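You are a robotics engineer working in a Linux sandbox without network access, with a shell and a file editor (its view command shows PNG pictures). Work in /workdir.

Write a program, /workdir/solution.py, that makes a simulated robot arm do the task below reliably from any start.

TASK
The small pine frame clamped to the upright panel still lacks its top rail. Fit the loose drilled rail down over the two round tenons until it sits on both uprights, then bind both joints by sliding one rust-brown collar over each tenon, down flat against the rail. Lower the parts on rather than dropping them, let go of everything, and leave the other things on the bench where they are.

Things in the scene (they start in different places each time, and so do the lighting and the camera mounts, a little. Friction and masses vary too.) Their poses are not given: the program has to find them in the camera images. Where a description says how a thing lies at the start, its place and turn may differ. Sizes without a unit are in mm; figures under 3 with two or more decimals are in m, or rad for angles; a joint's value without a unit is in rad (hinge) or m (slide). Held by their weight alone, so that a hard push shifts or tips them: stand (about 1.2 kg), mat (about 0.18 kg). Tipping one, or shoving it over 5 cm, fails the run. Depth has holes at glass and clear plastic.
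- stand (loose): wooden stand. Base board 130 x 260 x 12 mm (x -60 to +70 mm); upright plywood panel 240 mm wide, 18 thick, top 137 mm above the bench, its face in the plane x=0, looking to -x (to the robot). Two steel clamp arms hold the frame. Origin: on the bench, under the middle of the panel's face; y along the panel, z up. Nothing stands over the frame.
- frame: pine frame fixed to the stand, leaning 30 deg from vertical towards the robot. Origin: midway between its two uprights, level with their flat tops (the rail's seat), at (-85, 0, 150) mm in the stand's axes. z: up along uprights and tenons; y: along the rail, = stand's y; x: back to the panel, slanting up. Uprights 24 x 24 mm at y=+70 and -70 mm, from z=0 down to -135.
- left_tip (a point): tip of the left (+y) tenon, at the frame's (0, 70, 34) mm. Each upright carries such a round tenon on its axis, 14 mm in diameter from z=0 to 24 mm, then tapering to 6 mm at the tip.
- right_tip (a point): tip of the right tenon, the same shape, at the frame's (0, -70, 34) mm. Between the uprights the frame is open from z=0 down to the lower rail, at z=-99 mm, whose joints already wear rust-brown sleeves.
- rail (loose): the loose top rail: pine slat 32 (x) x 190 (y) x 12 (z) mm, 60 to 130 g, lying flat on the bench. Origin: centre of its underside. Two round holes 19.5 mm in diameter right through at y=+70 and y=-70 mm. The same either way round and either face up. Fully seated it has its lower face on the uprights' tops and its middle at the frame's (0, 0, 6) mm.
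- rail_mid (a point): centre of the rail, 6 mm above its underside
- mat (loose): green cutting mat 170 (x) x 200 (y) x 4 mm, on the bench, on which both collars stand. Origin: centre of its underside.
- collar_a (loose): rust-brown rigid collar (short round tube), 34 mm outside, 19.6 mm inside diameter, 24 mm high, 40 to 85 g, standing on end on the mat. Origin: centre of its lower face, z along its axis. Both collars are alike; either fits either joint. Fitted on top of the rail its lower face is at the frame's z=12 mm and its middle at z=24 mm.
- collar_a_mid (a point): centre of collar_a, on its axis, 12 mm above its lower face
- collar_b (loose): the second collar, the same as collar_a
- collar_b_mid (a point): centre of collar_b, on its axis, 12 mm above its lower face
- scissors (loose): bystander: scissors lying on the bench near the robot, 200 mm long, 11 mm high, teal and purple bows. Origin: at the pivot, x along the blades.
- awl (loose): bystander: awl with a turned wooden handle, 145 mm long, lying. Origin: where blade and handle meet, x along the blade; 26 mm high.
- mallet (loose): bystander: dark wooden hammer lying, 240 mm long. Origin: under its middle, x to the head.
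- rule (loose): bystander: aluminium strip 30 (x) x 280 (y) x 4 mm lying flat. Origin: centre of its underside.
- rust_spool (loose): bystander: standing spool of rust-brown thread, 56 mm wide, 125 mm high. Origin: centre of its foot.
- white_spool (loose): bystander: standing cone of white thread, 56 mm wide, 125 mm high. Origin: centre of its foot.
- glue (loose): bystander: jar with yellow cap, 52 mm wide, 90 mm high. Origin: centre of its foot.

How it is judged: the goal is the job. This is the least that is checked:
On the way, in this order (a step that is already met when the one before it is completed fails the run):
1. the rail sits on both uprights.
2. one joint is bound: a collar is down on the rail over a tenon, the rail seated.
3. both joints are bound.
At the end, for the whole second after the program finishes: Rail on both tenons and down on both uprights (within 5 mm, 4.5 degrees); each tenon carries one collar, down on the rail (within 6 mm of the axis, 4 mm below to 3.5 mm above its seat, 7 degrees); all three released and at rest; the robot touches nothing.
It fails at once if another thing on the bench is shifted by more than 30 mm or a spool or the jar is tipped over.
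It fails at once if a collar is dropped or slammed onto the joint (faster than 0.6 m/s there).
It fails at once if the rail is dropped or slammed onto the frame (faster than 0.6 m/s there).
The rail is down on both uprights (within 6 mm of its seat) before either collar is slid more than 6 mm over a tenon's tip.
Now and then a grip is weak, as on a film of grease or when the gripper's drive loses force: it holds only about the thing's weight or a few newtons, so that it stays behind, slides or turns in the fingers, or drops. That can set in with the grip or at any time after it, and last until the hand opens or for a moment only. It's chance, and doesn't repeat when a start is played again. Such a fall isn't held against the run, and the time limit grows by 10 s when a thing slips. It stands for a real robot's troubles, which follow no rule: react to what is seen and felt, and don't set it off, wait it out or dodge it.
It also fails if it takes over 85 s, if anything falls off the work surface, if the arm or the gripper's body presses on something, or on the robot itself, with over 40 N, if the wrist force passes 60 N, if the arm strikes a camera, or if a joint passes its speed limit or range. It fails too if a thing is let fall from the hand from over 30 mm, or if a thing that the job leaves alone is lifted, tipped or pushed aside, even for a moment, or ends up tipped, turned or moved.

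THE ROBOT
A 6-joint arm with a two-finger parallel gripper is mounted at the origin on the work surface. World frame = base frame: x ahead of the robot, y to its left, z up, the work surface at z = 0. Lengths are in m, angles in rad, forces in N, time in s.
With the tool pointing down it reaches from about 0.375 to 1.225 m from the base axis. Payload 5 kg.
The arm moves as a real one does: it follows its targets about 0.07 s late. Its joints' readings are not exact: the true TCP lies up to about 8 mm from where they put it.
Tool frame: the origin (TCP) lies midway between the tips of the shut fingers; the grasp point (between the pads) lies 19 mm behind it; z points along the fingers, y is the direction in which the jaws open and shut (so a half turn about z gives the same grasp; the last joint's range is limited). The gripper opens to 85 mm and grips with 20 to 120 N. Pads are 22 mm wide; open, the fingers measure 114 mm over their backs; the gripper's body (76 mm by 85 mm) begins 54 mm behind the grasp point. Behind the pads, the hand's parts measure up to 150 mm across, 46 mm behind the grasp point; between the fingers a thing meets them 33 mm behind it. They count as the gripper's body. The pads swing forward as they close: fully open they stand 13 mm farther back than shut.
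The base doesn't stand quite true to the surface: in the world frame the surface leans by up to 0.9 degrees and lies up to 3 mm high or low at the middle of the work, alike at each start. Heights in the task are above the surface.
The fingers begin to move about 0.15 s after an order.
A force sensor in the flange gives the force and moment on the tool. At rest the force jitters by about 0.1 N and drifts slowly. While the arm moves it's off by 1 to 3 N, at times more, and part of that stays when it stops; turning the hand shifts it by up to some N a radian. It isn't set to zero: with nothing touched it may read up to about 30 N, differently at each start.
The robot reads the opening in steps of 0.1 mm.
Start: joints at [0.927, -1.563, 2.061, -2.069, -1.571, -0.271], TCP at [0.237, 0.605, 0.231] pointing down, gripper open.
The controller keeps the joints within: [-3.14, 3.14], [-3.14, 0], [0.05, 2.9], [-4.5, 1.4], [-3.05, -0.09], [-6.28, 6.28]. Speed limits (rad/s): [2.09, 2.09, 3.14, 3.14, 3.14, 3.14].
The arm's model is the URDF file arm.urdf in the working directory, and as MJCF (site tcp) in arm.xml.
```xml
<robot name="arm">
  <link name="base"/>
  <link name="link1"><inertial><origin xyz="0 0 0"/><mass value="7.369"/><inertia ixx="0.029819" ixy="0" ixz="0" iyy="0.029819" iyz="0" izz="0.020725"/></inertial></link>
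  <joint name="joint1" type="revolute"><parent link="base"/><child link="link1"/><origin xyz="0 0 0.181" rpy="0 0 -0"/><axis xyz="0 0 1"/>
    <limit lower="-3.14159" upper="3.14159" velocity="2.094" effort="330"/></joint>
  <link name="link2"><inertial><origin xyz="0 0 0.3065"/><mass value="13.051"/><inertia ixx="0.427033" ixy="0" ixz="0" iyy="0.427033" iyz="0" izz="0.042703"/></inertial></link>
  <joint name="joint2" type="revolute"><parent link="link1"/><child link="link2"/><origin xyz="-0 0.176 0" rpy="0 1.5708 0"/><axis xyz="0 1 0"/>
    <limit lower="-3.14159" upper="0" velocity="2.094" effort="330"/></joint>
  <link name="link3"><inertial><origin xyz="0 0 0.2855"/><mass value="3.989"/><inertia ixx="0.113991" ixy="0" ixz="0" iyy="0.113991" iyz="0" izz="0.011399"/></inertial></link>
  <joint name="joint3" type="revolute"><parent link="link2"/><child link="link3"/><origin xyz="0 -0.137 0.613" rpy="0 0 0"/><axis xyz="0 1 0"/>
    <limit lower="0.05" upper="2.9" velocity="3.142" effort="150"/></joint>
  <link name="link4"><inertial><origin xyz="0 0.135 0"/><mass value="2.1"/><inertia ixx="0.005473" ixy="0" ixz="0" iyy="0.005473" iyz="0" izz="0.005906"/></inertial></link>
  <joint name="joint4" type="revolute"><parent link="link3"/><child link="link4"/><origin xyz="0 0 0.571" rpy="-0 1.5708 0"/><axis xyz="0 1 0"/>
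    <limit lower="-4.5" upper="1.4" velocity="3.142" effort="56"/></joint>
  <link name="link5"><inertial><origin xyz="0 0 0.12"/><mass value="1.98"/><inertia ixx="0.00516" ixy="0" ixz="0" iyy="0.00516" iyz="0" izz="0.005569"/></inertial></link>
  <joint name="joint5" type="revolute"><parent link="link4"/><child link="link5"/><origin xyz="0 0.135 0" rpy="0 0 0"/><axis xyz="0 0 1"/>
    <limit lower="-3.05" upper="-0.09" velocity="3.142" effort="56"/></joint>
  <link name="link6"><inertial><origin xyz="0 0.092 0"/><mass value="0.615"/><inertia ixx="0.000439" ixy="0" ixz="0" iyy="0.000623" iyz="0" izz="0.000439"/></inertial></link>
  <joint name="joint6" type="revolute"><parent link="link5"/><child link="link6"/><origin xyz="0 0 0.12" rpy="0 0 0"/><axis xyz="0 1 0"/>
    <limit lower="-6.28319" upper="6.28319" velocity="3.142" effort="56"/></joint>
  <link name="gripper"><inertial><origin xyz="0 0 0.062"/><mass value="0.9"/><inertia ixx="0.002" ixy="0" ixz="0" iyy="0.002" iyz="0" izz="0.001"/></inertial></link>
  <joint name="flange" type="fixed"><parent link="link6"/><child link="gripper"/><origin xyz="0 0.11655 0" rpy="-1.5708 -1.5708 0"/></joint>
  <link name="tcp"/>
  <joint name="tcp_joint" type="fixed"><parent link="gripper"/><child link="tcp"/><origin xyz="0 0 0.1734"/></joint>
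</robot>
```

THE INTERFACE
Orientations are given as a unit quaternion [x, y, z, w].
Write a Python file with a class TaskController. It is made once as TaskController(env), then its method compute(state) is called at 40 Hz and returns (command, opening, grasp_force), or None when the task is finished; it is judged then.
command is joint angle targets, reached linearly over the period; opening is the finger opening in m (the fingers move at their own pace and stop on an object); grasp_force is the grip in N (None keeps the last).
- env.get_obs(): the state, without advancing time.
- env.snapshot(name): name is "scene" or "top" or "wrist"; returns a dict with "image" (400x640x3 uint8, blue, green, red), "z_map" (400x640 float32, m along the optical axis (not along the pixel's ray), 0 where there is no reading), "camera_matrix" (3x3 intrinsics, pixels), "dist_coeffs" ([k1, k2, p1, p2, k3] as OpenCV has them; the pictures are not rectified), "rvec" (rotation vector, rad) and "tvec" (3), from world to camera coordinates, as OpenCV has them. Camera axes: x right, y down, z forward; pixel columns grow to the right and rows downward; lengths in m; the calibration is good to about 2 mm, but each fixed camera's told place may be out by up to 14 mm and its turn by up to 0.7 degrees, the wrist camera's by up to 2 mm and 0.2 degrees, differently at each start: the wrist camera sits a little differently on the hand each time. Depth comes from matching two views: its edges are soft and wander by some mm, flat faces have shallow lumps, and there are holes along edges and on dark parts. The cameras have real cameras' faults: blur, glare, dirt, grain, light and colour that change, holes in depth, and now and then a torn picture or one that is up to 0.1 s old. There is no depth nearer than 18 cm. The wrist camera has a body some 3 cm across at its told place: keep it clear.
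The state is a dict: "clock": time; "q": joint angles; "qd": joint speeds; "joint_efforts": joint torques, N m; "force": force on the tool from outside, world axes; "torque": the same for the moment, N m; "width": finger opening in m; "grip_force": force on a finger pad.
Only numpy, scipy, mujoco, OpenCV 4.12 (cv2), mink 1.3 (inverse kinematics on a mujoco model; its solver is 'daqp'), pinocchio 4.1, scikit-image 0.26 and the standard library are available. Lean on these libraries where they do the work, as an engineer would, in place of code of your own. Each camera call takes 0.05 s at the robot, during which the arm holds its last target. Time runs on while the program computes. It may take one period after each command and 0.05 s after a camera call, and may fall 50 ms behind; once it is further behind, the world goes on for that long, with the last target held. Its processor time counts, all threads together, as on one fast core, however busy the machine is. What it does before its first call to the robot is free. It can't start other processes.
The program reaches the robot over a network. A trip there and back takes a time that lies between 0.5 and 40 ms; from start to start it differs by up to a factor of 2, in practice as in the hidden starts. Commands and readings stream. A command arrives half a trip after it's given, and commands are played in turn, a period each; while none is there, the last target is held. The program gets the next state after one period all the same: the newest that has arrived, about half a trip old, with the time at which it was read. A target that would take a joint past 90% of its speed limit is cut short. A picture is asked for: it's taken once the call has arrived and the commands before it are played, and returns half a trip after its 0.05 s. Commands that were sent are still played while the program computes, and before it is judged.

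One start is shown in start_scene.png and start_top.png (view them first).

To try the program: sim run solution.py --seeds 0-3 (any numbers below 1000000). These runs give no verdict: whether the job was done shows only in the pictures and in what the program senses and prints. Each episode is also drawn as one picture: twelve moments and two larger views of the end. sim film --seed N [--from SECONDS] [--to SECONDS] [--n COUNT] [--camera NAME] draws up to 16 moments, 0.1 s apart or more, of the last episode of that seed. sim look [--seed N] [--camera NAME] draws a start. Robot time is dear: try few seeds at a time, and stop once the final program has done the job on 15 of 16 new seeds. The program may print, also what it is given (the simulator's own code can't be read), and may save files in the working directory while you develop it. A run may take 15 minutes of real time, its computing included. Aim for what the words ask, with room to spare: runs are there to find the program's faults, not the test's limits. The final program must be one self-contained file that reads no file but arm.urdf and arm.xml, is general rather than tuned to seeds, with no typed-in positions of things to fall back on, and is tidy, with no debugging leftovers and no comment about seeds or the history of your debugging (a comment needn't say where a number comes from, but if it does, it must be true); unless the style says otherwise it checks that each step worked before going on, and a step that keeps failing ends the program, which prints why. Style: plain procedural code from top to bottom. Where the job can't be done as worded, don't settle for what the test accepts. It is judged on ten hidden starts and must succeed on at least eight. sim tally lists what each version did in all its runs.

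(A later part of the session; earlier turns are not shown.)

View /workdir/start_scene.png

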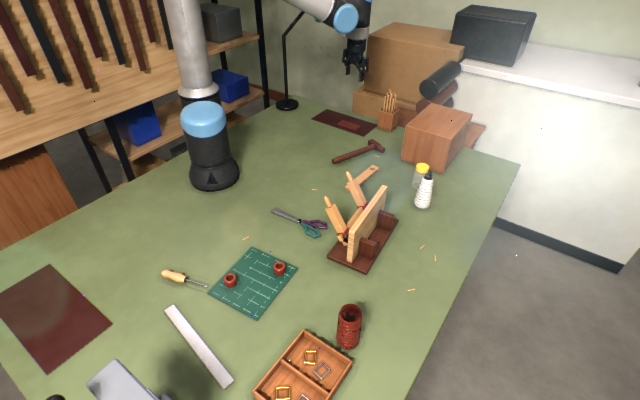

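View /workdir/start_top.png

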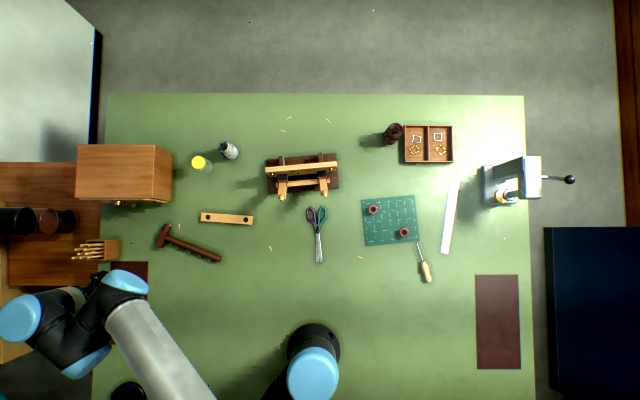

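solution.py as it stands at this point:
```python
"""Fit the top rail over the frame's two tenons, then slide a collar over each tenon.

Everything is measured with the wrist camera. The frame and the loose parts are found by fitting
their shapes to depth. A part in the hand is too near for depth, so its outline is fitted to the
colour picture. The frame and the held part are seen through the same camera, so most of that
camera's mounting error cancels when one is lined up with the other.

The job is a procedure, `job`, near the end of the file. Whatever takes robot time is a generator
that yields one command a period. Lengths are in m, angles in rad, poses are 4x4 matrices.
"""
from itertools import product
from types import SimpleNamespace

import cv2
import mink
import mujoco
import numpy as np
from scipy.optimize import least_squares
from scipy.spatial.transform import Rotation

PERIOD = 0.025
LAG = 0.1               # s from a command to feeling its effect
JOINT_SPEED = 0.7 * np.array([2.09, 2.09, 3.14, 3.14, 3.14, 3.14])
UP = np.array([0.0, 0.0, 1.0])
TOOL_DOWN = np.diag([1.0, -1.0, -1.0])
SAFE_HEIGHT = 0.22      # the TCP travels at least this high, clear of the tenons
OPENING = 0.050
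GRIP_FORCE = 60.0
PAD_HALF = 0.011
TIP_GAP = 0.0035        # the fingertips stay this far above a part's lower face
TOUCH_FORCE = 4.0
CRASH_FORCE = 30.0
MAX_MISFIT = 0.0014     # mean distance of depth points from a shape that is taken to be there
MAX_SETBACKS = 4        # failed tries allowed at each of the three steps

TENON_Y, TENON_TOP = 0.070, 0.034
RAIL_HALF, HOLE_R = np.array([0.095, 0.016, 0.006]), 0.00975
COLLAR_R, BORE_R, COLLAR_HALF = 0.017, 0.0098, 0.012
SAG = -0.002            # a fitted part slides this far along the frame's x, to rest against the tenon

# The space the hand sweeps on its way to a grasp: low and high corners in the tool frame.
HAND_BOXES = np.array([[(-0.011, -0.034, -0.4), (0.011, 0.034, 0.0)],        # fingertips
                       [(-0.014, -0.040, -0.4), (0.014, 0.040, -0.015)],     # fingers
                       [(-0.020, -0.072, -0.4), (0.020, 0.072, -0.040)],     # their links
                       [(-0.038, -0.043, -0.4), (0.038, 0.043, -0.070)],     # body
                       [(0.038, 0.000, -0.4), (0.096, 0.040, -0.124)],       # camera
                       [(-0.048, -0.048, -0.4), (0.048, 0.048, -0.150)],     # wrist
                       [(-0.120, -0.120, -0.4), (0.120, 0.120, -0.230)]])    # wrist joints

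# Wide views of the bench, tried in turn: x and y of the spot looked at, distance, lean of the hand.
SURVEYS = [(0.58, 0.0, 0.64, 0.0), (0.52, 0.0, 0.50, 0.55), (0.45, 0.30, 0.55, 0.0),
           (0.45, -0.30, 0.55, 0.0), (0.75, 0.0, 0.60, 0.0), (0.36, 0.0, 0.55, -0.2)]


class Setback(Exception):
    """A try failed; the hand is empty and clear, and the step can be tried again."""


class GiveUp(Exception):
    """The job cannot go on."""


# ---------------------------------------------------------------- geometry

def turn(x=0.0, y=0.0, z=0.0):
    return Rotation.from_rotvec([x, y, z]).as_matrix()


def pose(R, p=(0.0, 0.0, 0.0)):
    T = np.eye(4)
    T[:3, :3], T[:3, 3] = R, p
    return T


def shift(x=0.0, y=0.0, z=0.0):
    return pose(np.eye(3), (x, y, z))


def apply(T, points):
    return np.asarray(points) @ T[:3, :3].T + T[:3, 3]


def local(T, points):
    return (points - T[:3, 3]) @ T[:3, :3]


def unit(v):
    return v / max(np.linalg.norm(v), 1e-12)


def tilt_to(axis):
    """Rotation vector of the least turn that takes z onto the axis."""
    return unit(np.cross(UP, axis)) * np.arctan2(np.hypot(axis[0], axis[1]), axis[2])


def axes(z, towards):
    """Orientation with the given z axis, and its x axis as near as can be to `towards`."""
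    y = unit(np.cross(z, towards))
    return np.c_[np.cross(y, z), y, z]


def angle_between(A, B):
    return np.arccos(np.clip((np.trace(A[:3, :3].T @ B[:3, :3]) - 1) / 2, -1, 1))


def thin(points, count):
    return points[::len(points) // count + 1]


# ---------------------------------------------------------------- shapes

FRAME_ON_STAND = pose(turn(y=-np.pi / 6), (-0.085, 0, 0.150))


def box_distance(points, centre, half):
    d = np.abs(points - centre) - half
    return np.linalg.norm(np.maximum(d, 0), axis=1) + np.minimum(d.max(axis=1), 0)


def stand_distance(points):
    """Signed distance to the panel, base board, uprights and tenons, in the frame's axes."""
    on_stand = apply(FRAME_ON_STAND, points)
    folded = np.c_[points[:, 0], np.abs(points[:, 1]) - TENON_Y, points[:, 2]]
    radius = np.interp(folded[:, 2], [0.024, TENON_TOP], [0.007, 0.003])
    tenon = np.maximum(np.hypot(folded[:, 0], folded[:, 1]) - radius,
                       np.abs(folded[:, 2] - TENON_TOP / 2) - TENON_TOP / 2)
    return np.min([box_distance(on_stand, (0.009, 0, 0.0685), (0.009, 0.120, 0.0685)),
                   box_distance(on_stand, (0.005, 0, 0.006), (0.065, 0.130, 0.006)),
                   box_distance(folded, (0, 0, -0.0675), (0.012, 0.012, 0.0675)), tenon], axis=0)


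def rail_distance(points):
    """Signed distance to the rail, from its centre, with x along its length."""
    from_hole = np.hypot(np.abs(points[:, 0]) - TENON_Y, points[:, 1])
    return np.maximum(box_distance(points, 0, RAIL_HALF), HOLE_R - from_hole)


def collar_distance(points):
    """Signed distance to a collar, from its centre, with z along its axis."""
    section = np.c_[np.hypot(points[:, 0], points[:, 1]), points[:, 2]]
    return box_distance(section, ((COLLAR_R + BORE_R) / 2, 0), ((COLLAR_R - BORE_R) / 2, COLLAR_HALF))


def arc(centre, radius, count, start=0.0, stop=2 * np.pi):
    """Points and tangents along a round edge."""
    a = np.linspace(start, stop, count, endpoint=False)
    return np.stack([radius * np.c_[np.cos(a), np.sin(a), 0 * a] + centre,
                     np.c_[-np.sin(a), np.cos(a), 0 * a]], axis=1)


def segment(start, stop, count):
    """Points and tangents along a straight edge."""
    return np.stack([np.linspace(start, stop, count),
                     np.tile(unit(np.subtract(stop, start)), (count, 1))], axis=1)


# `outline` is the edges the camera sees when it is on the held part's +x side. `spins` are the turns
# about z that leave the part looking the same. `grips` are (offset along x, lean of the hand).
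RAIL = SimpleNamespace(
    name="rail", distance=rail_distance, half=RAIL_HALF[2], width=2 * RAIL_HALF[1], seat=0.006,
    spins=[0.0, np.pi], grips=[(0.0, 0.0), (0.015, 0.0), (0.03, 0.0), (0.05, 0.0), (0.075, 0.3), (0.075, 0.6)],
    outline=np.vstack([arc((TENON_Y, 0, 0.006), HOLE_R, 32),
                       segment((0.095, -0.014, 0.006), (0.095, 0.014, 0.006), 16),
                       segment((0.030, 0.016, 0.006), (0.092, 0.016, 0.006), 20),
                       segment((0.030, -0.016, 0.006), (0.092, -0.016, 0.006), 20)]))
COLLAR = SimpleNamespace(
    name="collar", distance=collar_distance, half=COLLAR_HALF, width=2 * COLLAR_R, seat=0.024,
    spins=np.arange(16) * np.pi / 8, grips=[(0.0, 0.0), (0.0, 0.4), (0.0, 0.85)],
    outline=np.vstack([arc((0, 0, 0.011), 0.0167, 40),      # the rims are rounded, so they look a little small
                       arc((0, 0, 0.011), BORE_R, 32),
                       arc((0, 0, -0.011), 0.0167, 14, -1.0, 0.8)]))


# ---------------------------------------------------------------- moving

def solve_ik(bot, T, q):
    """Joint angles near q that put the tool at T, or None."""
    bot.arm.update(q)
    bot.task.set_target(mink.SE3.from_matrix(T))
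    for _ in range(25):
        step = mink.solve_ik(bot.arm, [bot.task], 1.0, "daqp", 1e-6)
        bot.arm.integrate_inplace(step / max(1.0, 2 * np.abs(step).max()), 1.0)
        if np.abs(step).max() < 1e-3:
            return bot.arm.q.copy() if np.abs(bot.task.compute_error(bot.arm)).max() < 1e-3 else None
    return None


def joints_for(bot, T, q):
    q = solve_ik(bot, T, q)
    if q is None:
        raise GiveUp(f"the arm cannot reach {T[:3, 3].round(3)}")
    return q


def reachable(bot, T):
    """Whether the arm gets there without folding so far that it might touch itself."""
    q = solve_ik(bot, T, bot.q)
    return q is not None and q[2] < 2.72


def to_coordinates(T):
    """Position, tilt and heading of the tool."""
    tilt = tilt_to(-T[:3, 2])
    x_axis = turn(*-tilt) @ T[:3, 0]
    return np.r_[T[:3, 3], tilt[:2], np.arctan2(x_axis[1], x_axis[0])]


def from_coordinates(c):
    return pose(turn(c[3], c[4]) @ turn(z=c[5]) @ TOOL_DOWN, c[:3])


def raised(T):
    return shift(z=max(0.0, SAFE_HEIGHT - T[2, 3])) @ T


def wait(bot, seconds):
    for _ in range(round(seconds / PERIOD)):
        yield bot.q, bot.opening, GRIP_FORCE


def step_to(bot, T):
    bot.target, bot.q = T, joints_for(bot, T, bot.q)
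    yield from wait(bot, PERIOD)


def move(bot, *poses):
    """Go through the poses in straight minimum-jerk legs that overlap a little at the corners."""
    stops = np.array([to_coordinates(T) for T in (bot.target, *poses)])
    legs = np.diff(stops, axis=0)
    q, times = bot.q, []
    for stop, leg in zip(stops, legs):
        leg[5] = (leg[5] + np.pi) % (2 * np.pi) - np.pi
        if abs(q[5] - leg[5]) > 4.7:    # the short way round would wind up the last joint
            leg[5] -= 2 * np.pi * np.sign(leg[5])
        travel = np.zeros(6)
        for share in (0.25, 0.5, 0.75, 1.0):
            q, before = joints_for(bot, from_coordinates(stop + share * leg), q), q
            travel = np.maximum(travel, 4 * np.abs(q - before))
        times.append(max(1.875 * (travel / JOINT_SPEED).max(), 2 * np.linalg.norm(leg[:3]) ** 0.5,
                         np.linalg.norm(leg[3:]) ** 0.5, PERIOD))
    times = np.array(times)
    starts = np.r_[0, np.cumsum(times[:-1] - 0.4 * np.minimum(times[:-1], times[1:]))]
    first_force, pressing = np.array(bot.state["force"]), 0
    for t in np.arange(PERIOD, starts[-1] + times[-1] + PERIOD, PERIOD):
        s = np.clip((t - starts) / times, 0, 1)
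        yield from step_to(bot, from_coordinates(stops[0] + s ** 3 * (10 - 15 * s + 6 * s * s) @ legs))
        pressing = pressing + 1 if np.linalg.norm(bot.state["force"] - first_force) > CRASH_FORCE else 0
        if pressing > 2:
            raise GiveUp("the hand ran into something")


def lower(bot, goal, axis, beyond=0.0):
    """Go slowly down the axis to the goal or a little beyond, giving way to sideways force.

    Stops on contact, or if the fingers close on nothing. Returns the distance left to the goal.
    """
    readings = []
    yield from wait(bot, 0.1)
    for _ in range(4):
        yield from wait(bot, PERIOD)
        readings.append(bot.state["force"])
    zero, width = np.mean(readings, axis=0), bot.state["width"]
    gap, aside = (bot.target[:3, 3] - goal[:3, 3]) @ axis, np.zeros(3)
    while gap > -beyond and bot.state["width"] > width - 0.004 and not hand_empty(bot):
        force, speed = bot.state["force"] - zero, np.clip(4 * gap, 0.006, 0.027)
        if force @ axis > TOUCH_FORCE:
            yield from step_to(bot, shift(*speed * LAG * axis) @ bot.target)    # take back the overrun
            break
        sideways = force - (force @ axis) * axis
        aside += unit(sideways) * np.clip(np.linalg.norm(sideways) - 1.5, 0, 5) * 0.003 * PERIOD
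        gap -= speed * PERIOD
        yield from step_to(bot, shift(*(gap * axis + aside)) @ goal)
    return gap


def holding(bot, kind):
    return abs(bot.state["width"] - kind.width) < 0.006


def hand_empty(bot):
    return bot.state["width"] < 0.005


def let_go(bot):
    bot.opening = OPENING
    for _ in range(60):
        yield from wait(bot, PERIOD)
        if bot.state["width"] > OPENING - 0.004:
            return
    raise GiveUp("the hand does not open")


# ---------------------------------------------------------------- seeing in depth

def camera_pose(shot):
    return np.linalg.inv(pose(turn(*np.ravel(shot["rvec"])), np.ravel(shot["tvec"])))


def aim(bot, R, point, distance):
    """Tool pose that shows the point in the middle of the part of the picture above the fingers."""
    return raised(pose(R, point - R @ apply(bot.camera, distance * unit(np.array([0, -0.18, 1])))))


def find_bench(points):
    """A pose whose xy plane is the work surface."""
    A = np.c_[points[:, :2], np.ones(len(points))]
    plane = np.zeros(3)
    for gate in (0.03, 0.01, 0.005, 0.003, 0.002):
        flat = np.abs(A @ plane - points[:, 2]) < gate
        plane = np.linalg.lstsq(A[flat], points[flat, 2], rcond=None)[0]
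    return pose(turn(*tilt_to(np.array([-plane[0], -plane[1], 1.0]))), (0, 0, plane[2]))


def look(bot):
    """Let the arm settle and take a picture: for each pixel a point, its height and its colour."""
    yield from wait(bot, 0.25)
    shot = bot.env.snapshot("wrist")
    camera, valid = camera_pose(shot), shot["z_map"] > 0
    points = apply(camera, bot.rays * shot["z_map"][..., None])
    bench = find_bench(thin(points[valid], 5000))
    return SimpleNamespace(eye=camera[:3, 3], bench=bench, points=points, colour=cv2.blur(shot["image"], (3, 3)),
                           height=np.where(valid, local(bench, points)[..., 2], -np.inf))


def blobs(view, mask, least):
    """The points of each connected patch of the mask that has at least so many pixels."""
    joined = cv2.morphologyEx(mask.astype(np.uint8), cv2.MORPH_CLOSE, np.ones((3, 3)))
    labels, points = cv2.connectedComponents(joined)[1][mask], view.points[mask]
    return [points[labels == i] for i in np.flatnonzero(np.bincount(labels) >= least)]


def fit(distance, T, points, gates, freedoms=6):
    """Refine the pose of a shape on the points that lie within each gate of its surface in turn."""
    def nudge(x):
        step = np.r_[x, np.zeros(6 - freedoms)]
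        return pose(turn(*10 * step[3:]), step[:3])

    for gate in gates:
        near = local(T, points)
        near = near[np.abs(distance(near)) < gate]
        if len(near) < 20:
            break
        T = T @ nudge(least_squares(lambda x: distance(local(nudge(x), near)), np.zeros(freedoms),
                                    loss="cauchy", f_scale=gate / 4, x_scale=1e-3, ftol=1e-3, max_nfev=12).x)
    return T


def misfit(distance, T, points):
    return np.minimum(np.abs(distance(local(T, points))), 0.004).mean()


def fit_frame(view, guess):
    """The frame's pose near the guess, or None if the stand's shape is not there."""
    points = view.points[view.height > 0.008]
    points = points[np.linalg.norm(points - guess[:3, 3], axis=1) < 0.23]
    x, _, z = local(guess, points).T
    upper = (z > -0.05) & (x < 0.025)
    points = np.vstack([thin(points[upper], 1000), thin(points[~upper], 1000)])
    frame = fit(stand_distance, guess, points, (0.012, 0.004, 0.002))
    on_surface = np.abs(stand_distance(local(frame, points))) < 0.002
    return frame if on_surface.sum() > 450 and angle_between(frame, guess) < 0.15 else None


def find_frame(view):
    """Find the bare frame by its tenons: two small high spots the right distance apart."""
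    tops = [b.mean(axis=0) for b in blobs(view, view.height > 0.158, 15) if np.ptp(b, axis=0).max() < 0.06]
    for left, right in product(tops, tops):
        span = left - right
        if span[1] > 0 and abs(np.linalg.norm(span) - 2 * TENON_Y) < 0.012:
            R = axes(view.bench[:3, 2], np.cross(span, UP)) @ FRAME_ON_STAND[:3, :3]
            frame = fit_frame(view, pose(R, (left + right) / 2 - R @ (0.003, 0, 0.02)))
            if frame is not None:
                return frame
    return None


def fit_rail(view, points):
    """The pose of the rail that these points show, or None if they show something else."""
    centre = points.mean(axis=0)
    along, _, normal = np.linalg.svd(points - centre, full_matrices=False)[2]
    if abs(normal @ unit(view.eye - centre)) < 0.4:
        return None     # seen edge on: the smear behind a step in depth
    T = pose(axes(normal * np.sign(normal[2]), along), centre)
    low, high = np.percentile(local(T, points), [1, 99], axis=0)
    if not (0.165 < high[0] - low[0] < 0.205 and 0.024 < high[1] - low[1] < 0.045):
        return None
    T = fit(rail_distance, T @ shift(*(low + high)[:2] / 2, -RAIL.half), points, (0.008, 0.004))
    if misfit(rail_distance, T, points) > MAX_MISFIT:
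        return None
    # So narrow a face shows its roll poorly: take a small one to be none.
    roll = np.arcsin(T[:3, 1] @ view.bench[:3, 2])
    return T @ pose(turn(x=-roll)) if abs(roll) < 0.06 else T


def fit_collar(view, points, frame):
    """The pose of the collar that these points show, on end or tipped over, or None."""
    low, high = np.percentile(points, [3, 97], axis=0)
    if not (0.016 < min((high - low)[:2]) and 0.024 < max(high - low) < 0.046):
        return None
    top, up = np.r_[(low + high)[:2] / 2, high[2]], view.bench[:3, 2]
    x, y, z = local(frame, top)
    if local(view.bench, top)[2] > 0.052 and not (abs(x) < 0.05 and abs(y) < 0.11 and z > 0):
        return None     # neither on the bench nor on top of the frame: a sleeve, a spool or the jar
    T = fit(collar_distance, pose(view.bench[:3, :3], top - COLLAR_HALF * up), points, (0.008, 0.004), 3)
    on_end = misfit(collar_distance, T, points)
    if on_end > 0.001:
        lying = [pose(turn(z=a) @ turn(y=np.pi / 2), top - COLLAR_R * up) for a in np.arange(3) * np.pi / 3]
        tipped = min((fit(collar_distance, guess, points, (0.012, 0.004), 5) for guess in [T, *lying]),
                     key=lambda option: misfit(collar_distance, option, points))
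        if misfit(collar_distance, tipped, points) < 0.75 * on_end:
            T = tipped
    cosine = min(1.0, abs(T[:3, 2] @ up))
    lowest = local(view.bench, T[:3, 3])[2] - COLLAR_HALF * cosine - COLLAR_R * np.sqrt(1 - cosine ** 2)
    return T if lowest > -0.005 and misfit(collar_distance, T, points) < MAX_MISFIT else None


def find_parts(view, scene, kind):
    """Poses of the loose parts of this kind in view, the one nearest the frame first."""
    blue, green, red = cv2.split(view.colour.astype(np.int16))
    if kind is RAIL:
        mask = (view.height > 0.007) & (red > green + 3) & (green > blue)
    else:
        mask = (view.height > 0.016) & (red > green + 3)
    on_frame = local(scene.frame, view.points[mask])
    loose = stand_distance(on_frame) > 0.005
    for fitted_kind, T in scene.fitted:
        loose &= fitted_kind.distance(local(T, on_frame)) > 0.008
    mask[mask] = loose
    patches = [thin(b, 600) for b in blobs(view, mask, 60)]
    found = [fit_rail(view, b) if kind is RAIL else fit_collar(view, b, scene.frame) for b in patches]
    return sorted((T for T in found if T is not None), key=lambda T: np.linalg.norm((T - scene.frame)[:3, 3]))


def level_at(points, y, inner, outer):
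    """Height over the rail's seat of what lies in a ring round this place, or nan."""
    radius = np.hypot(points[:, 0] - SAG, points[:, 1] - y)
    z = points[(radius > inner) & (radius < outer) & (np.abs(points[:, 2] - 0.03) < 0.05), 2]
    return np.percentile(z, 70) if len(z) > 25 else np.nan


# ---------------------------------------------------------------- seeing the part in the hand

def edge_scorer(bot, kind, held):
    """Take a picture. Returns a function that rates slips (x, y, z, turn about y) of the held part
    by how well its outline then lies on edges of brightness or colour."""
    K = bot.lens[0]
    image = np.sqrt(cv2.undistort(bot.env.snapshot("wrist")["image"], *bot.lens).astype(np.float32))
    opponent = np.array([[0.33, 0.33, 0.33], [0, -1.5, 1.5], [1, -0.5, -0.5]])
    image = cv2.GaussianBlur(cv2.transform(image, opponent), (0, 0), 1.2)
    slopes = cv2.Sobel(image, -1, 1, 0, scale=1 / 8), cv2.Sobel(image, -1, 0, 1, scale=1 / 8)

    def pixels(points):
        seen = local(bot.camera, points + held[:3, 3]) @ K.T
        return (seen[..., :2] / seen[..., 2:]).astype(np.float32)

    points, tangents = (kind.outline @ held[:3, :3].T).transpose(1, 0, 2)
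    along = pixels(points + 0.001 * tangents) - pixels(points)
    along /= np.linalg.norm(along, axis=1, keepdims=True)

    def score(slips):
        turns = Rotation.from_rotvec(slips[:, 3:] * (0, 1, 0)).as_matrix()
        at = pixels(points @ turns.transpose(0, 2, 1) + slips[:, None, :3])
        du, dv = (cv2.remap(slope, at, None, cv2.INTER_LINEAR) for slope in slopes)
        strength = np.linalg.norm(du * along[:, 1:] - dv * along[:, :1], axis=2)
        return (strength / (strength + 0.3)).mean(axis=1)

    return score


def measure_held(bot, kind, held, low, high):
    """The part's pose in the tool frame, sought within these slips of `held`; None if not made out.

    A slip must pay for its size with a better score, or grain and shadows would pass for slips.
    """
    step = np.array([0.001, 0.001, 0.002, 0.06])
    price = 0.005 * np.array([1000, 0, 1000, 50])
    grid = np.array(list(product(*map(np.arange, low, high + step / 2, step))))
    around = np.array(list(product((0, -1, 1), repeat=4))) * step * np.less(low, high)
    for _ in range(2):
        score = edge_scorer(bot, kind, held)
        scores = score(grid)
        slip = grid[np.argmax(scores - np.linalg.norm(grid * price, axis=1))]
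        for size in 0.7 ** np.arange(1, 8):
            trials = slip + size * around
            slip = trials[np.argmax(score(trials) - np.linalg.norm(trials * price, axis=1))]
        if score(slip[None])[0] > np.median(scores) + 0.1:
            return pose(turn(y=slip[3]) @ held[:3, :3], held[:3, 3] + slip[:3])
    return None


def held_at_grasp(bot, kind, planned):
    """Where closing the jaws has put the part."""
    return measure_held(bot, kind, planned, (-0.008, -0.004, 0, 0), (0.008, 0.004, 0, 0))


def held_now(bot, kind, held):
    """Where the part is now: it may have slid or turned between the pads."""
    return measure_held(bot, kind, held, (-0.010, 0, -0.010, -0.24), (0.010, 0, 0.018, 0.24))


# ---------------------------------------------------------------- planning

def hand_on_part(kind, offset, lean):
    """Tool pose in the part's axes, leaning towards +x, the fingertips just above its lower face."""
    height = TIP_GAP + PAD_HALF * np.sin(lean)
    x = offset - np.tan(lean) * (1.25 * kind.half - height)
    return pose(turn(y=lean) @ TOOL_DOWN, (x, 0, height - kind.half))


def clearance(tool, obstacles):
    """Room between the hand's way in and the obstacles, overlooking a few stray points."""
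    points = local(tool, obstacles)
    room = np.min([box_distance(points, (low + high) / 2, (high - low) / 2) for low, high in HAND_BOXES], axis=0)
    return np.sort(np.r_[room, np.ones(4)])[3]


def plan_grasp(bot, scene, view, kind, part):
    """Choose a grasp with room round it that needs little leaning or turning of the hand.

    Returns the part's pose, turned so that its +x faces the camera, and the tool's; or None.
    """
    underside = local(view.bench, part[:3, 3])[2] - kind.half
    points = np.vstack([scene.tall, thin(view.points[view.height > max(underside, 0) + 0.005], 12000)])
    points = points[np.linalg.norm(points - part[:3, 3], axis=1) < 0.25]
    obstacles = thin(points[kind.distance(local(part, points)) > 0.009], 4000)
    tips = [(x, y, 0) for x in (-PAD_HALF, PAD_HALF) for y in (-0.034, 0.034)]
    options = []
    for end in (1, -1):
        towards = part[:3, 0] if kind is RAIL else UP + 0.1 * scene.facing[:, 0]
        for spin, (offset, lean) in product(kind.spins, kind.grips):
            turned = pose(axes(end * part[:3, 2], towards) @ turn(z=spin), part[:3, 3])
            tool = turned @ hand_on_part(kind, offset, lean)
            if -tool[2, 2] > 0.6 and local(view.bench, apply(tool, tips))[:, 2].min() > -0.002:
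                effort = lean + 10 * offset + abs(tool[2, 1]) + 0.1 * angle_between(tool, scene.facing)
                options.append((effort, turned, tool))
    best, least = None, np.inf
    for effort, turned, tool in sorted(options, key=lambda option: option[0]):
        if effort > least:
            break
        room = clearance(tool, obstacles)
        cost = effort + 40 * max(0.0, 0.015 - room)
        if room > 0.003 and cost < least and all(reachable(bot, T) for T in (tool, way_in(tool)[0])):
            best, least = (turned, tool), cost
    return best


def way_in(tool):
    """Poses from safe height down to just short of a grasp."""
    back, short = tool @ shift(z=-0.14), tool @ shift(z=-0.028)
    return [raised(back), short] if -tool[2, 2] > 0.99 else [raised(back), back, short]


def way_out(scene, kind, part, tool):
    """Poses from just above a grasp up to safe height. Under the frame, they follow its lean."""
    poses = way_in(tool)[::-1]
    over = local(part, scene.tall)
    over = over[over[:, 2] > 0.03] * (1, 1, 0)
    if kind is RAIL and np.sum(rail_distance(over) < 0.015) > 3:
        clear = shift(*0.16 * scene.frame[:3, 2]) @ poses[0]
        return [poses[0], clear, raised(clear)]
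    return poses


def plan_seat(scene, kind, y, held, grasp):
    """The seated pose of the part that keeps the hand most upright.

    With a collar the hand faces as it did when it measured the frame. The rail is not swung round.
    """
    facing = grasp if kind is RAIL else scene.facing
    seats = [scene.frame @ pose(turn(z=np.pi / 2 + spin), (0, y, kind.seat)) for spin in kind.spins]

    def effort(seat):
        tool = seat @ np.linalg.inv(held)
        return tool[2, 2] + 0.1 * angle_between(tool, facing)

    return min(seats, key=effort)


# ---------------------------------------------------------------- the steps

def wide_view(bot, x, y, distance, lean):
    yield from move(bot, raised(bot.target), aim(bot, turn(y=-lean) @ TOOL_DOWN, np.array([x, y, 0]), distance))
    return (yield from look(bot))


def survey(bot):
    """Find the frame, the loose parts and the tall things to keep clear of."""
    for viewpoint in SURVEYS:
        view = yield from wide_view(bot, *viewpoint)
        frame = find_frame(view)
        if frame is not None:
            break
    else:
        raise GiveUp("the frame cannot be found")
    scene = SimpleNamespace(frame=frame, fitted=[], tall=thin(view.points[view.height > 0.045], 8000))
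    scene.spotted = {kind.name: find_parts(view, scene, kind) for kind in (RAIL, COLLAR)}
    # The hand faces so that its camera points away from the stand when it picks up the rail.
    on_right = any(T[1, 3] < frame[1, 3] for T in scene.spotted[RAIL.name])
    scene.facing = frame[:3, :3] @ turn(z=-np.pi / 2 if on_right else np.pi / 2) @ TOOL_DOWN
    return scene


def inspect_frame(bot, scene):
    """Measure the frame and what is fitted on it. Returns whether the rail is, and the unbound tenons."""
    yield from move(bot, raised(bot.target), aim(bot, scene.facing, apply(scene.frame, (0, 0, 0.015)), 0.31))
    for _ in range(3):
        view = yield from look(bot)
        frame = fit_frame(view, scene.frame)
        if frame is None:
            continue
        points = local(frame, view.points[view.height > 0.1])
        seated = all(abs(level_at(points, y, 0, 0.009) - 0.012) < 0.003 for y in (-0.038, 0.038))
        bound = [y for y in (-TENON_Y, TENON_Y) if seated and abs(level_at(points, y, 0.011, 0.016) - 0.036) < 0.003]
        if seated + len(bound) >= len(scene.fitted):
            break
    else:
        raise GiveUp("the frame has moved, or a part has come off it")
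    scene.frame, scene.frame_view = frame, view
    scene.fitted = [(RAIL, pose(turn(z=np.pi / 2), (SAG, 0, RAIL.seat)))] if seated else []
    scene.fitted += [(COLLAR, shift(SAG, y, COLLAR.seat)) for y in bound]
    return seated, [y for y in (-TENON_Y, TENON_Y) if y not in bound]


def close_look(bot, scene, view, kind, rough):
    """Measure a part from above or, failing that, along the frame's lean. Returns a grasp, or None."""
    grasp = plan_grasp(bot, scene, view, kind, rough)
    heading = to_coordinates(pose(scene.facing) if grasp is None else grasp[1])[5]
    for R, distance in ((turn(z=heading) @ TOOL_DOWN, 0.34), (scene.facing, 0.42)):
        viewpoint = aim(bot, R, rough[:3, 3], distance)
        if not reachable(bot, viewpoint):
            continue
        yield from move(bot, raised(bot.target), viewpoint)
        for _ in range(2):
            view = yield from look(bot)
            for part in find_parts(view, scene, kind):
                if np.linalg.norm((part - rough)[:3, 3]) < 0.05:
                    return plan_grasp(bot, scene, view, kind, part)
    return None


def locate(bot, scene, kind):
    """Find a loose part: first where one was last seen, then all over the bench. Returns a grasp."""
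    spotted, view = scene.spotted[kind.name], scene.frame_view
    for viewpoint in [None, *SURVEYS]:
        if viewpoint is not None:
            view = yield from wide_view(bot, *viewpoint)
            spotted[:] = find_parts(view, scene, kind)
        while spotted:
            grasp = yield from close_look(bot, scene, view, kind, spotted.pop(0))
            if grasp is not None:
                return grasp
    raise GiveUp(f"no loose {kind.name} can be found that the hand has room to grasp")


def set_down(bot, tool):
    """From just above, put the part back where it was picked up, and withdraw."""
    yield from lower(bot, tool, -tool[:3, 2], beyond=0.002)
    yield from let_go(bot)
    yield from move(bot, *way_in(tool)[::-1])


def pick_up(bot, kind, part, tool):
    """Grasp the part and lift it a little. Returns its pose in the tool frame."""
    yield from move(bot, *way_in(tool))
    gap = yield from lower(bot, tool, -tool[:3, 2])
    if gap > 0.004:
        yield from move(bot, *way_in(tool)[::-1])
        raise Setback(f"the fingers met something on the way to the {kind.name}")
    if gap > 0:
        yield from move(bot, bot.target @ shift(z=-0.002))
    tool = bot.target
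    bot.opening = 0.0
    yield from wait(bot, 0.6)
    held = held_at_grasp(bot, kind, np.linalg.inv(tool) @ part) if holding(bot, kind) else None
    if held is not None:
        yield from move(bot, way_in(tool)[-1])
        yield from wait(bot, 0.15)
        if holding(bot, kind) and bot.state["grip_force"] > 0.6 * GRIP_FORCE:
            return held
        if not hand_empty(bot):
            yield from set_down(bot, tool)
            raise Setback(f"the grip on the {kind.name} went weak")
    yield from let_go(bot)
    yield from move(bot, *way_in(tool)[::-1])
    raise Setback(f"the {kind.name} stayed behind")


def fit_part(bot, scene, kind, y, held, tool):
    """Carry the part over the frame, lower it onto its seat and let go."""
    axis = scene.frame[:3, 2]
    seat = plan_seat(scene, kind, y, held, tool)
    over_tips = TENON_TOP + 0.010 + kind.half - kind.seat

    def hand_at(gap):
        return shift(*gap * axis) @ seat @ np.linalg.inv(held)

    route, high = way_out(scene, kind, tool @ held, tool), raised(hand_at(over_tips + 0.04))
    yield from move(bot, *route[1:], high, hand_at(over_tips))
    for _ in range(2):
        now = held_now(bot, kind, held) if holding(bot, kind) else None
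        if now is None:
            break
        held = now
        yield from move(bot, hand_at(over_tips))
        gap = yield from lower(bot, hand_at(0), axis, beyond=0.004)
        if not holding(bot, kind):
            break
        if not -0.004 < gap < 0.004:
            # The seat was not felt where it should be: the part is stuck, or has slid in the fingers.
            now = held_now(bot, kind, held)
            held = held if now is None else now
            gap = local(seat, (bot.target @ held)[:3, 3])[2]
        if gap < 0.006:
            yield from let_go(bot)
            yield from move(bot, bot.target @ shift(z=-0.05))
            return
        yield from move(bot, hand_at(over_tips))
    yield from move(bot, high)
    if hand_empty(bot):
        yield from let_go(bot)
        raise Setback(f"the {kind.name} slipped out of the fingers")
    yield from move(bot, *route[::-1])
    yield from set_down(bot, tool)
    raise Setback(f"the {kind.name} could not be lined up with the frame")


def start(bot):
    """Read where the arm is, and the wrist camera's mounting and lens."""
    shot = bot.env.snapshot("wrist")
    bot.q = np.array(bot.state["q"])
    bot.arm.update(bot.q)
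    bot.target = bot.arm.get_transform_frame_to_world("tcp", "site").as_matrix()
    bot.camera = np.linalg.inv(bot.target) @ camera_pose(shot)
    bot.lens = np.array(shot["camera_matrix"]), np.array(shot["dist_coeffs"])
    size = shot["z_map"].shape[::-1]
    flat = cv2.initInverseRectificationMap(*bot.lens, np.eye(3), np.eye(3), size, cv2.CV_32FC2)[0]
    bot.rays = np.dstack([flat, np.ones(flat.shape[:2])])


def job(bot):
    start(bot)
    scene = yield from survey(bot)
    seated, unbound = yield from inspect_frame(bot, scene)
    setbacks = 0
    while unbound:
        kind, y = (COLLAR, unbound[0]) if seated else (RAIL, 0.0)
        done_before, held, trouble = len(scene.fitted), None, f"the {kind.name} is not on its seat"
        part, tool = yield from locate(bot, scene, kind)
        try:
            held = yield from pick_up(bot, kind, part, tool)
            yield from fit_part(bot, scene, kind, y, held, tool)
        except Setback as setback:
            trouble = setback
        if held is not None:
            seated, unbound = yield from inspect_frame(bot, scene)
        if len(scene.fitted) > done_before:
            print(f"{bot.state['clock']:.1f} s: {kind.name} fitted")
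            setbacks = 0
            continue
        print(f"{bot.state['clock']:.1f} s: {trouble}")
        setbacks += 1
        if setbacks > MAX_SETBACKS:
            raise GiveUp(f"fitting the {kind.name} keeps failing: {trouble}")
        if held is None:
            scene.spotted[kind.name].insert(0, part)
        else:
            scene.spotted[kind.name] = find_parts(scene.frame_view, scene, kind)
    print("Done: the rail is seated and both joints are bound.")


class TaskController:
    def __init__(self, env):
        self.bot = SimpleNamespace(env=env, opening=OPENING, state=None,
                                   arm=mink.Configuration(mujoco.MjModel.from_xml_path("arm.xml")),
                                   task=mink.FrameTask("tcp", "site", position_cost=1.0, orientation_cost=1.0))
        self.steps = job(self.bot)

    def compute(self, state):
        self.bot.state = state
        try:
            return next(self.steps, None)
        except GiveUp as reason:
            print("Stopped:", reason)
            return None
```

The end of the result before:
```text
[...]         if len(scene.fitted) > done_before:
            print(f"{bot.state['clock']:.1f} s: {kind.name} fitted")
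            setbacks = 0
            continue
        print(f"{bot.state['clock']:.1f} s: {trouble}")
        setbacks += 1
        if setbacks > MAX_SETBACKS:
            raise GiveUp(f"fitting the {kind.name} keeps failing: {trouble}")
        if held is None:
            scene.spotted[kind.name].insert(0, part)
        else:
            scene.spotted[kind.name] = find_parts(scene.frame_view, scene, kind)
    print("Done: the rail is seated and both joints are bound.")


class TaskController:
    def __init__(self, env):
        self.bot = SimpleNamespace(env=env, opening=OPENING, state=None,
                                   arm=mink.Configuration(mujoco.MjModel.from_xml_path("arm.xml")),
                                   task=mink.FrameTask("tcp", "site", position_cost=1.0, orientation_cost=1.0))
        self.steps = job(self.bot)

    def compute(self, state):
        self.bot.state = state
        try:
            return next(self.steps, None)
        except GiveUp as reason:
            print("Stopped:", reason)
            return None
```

```bash
cd /workdir; python3 - <<'E'
s=open('/workdir/solution.py').read()
def rep(a,b):
    global s
    assert s.count(a)==1,(s.count(a),a); s=s.replace(a,b)
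rep('''sought within these slips of `held`; None if not made out.

    A slip must pay for its size with a better score, or grain and shadows would pass for slips.
''','''sought within these slips of `held`.

    A slip must pay for its size with a better score, or grain and shadows would pass for slips.
    If no outline stands out in two pictures, `held` stays the best guess.
''')
rep('''held[:3, 3] + slip[:3])
    return None
''','''held[:3, 3] + slip[:3])
    return held
''')
rep('''    held = held_at_grasp(bot, kind, np.linalg.inv(tool) @ part) if holding(bot, kind) else None
    if held is not None:
''','''    if holding(bot, kind):
        held = held_at_grasp(bot, kind, np.linalg.inv(tool) @ part)
''')
rep('''        now = held_now(bot, kind, held) if holding(bot, kind) else None
        if now is None:
            break
        held = now
''','''        if not holding(bot, kind):
            break
        held = held_now(bot, kind, held)
''')
rep('''            now = held_now(bot, kind, held)
            held = held if now is None else now
''','''            held = held_now(bot, kind, held)
''')
rep("        if gap < 0.006:\n","        if gap < 0.008:\n")
rep('''def job(bot):
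''','''def job(bot):
    """Fit the rail, then a collar on each tenon. A look at the frame says what is still to do."""
''')
rep('''        if held is None:
            scene.spotted[kind.name].insert(0, part)
        else:
''','''        if held is None:    # it never left its place
            scene.spotted[kind.name].insert(0, part)
        else:               # it may have fallen near the frame
''')
rep('''    """Take a picture. Returns a function that rates slips (x, y, z, turn about y) of the held part
    by how well its outline then lies on edges of brightness or colour."""''','''    """Take a picture. Returns a function that rates slips (x, y, z, turn about y) of the held part.

    The score says how well the part's outline then lies on edges of brightness or colour.
    """''')
open('/workdir/solution.py','w').write(s)
E
awk 'length>120' solution.py; rm -rf __pycache__; sim run solution.py --seeds 1000-1007
```

```text
seed 1000: ran (38.92 s, 0.07 s of it while the program computed)
  peaks (forces smoothed over 0.04 s; joint_speed as a share of its limit): {'wrist_N': 9.01, 'joint_speed': 0.71}
  printed:
    15.8 s: rail fitted
    26.2 s: collar fitted
    37.6 s: collar fitted
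    Done: the rail is seated and both joints are bound.
seed 1001: ran (39.26 s, 0.11 s of it while the program computed)
  peaks (forces smoothed over 0.04 s; joint_speed as a share of its limit): {'wrist_N': 10.58, 'joint_speed': 0.71}
  printed:
    14.7 s: rail fitted
    26.1 s: collar fitted
    37.9 s: collar fitted
    Done: the rail is seated and both joints are bound.
seed 1002: ran (48.17 s, 0.14 s of it while the program computed)
  peaks (forces smoothed over 0.04 s; joint_speed as a share of its limit): {'wrist_N': 8.96, 'joint_speed': 0.71}
  printed:
    16.4 s: rail fitted
    27.0 s: collar fitted
    35.8 s: the grip on the collar went weak
    46.8 s: collar fitted
    Done: the rail is seated and both joints are bound.
seed 1003: ran (39.34 s, 0.07 s of it while the program computed)
  peaks (forces smoothed over 0.04 s; joint_speed as a share of its limit): {'wrist_N': 9.96, 'joint_speed': 0.71}
  printed:
    14.8 s: rail fitted
    26.2 s: collar fitted
    38.0 s: collar fitted
    Done: the rail is seated and both joints are bound.
seed 1004: ran (48.85 s, 0.09 s of it while the program computed)
  peaks (forces smoothed over 0.04 s; joint_speed as a share of its limit): {'wrist_N': 9.44, 'joint_speed': 0.71}
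  printed:
    23.8 s: rail fitted
    35.4 s: collar fitted
    47.5 s: collar fitted
    Done: the rail is seated and both joints are bound.
seed 1005: ran (38.88 s, 0.08 s of it while the program computed)
  peaks (forces smoothed over 0.04 s; joint_speed as a share of its limit): {'wrist_N': 9.2, 'joint_speed': 0.71}
  printed:
    15.2 s: rail fitted
    26.4 s: collar fitted
    37.5 s: collar fitted
    Done: the rail is seated and both joints are bound.
seed 1006: ran (38.56 s, 0.13 s of it while the program computed)
  peaks (forces smoothed over 0.04 s; joint_speed as a share of its limit): {'wrist_N': 8.75, 'joint_speed': 0.71}
  printed:
    15.5 s: rail fitted
    26.4 s: collar fitted
    37.2 s: collar fitted
    Done: the rail is seated and both joints are bound.
seed 1007: ran (44.75 s, 0.07 s of it while the program computed)
  peaks (forces smoothed over 0.04 s; joint_speed as a share of its limit): {'wrist_N': 10.41, 'joint_speed': 0.71}
  printed:
    15.5 s: rail fitted
    22.2 s: the collar stayed behind
    32.1 s: collar fitted
    43.4 s: collar fitted
    Done: the rail is seated and both joints are bound.
seed 1000 drawn, picture: /workdir/pics/film_48_1000.png
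seed 1001 drawn, picture: /workdir/pics/film_48_1001.png
seed 1002 drawn, picture: /workdir/pics/film_48_1002.png
seed 1003 drawn, picture: /workdir/pics/film_48_1003.png
seed 1004 drawn, picture: /workdir/pics/film_48_1004.png
seed 1005 drawn, picture: /workdir/pics/film_48_1005.png
seed 1006 drawn, picture: /workdir/pics/film_48_1006.png
seed 1007 drawn, picture: /workdir/pics/film_48_1007.png
8 run
```

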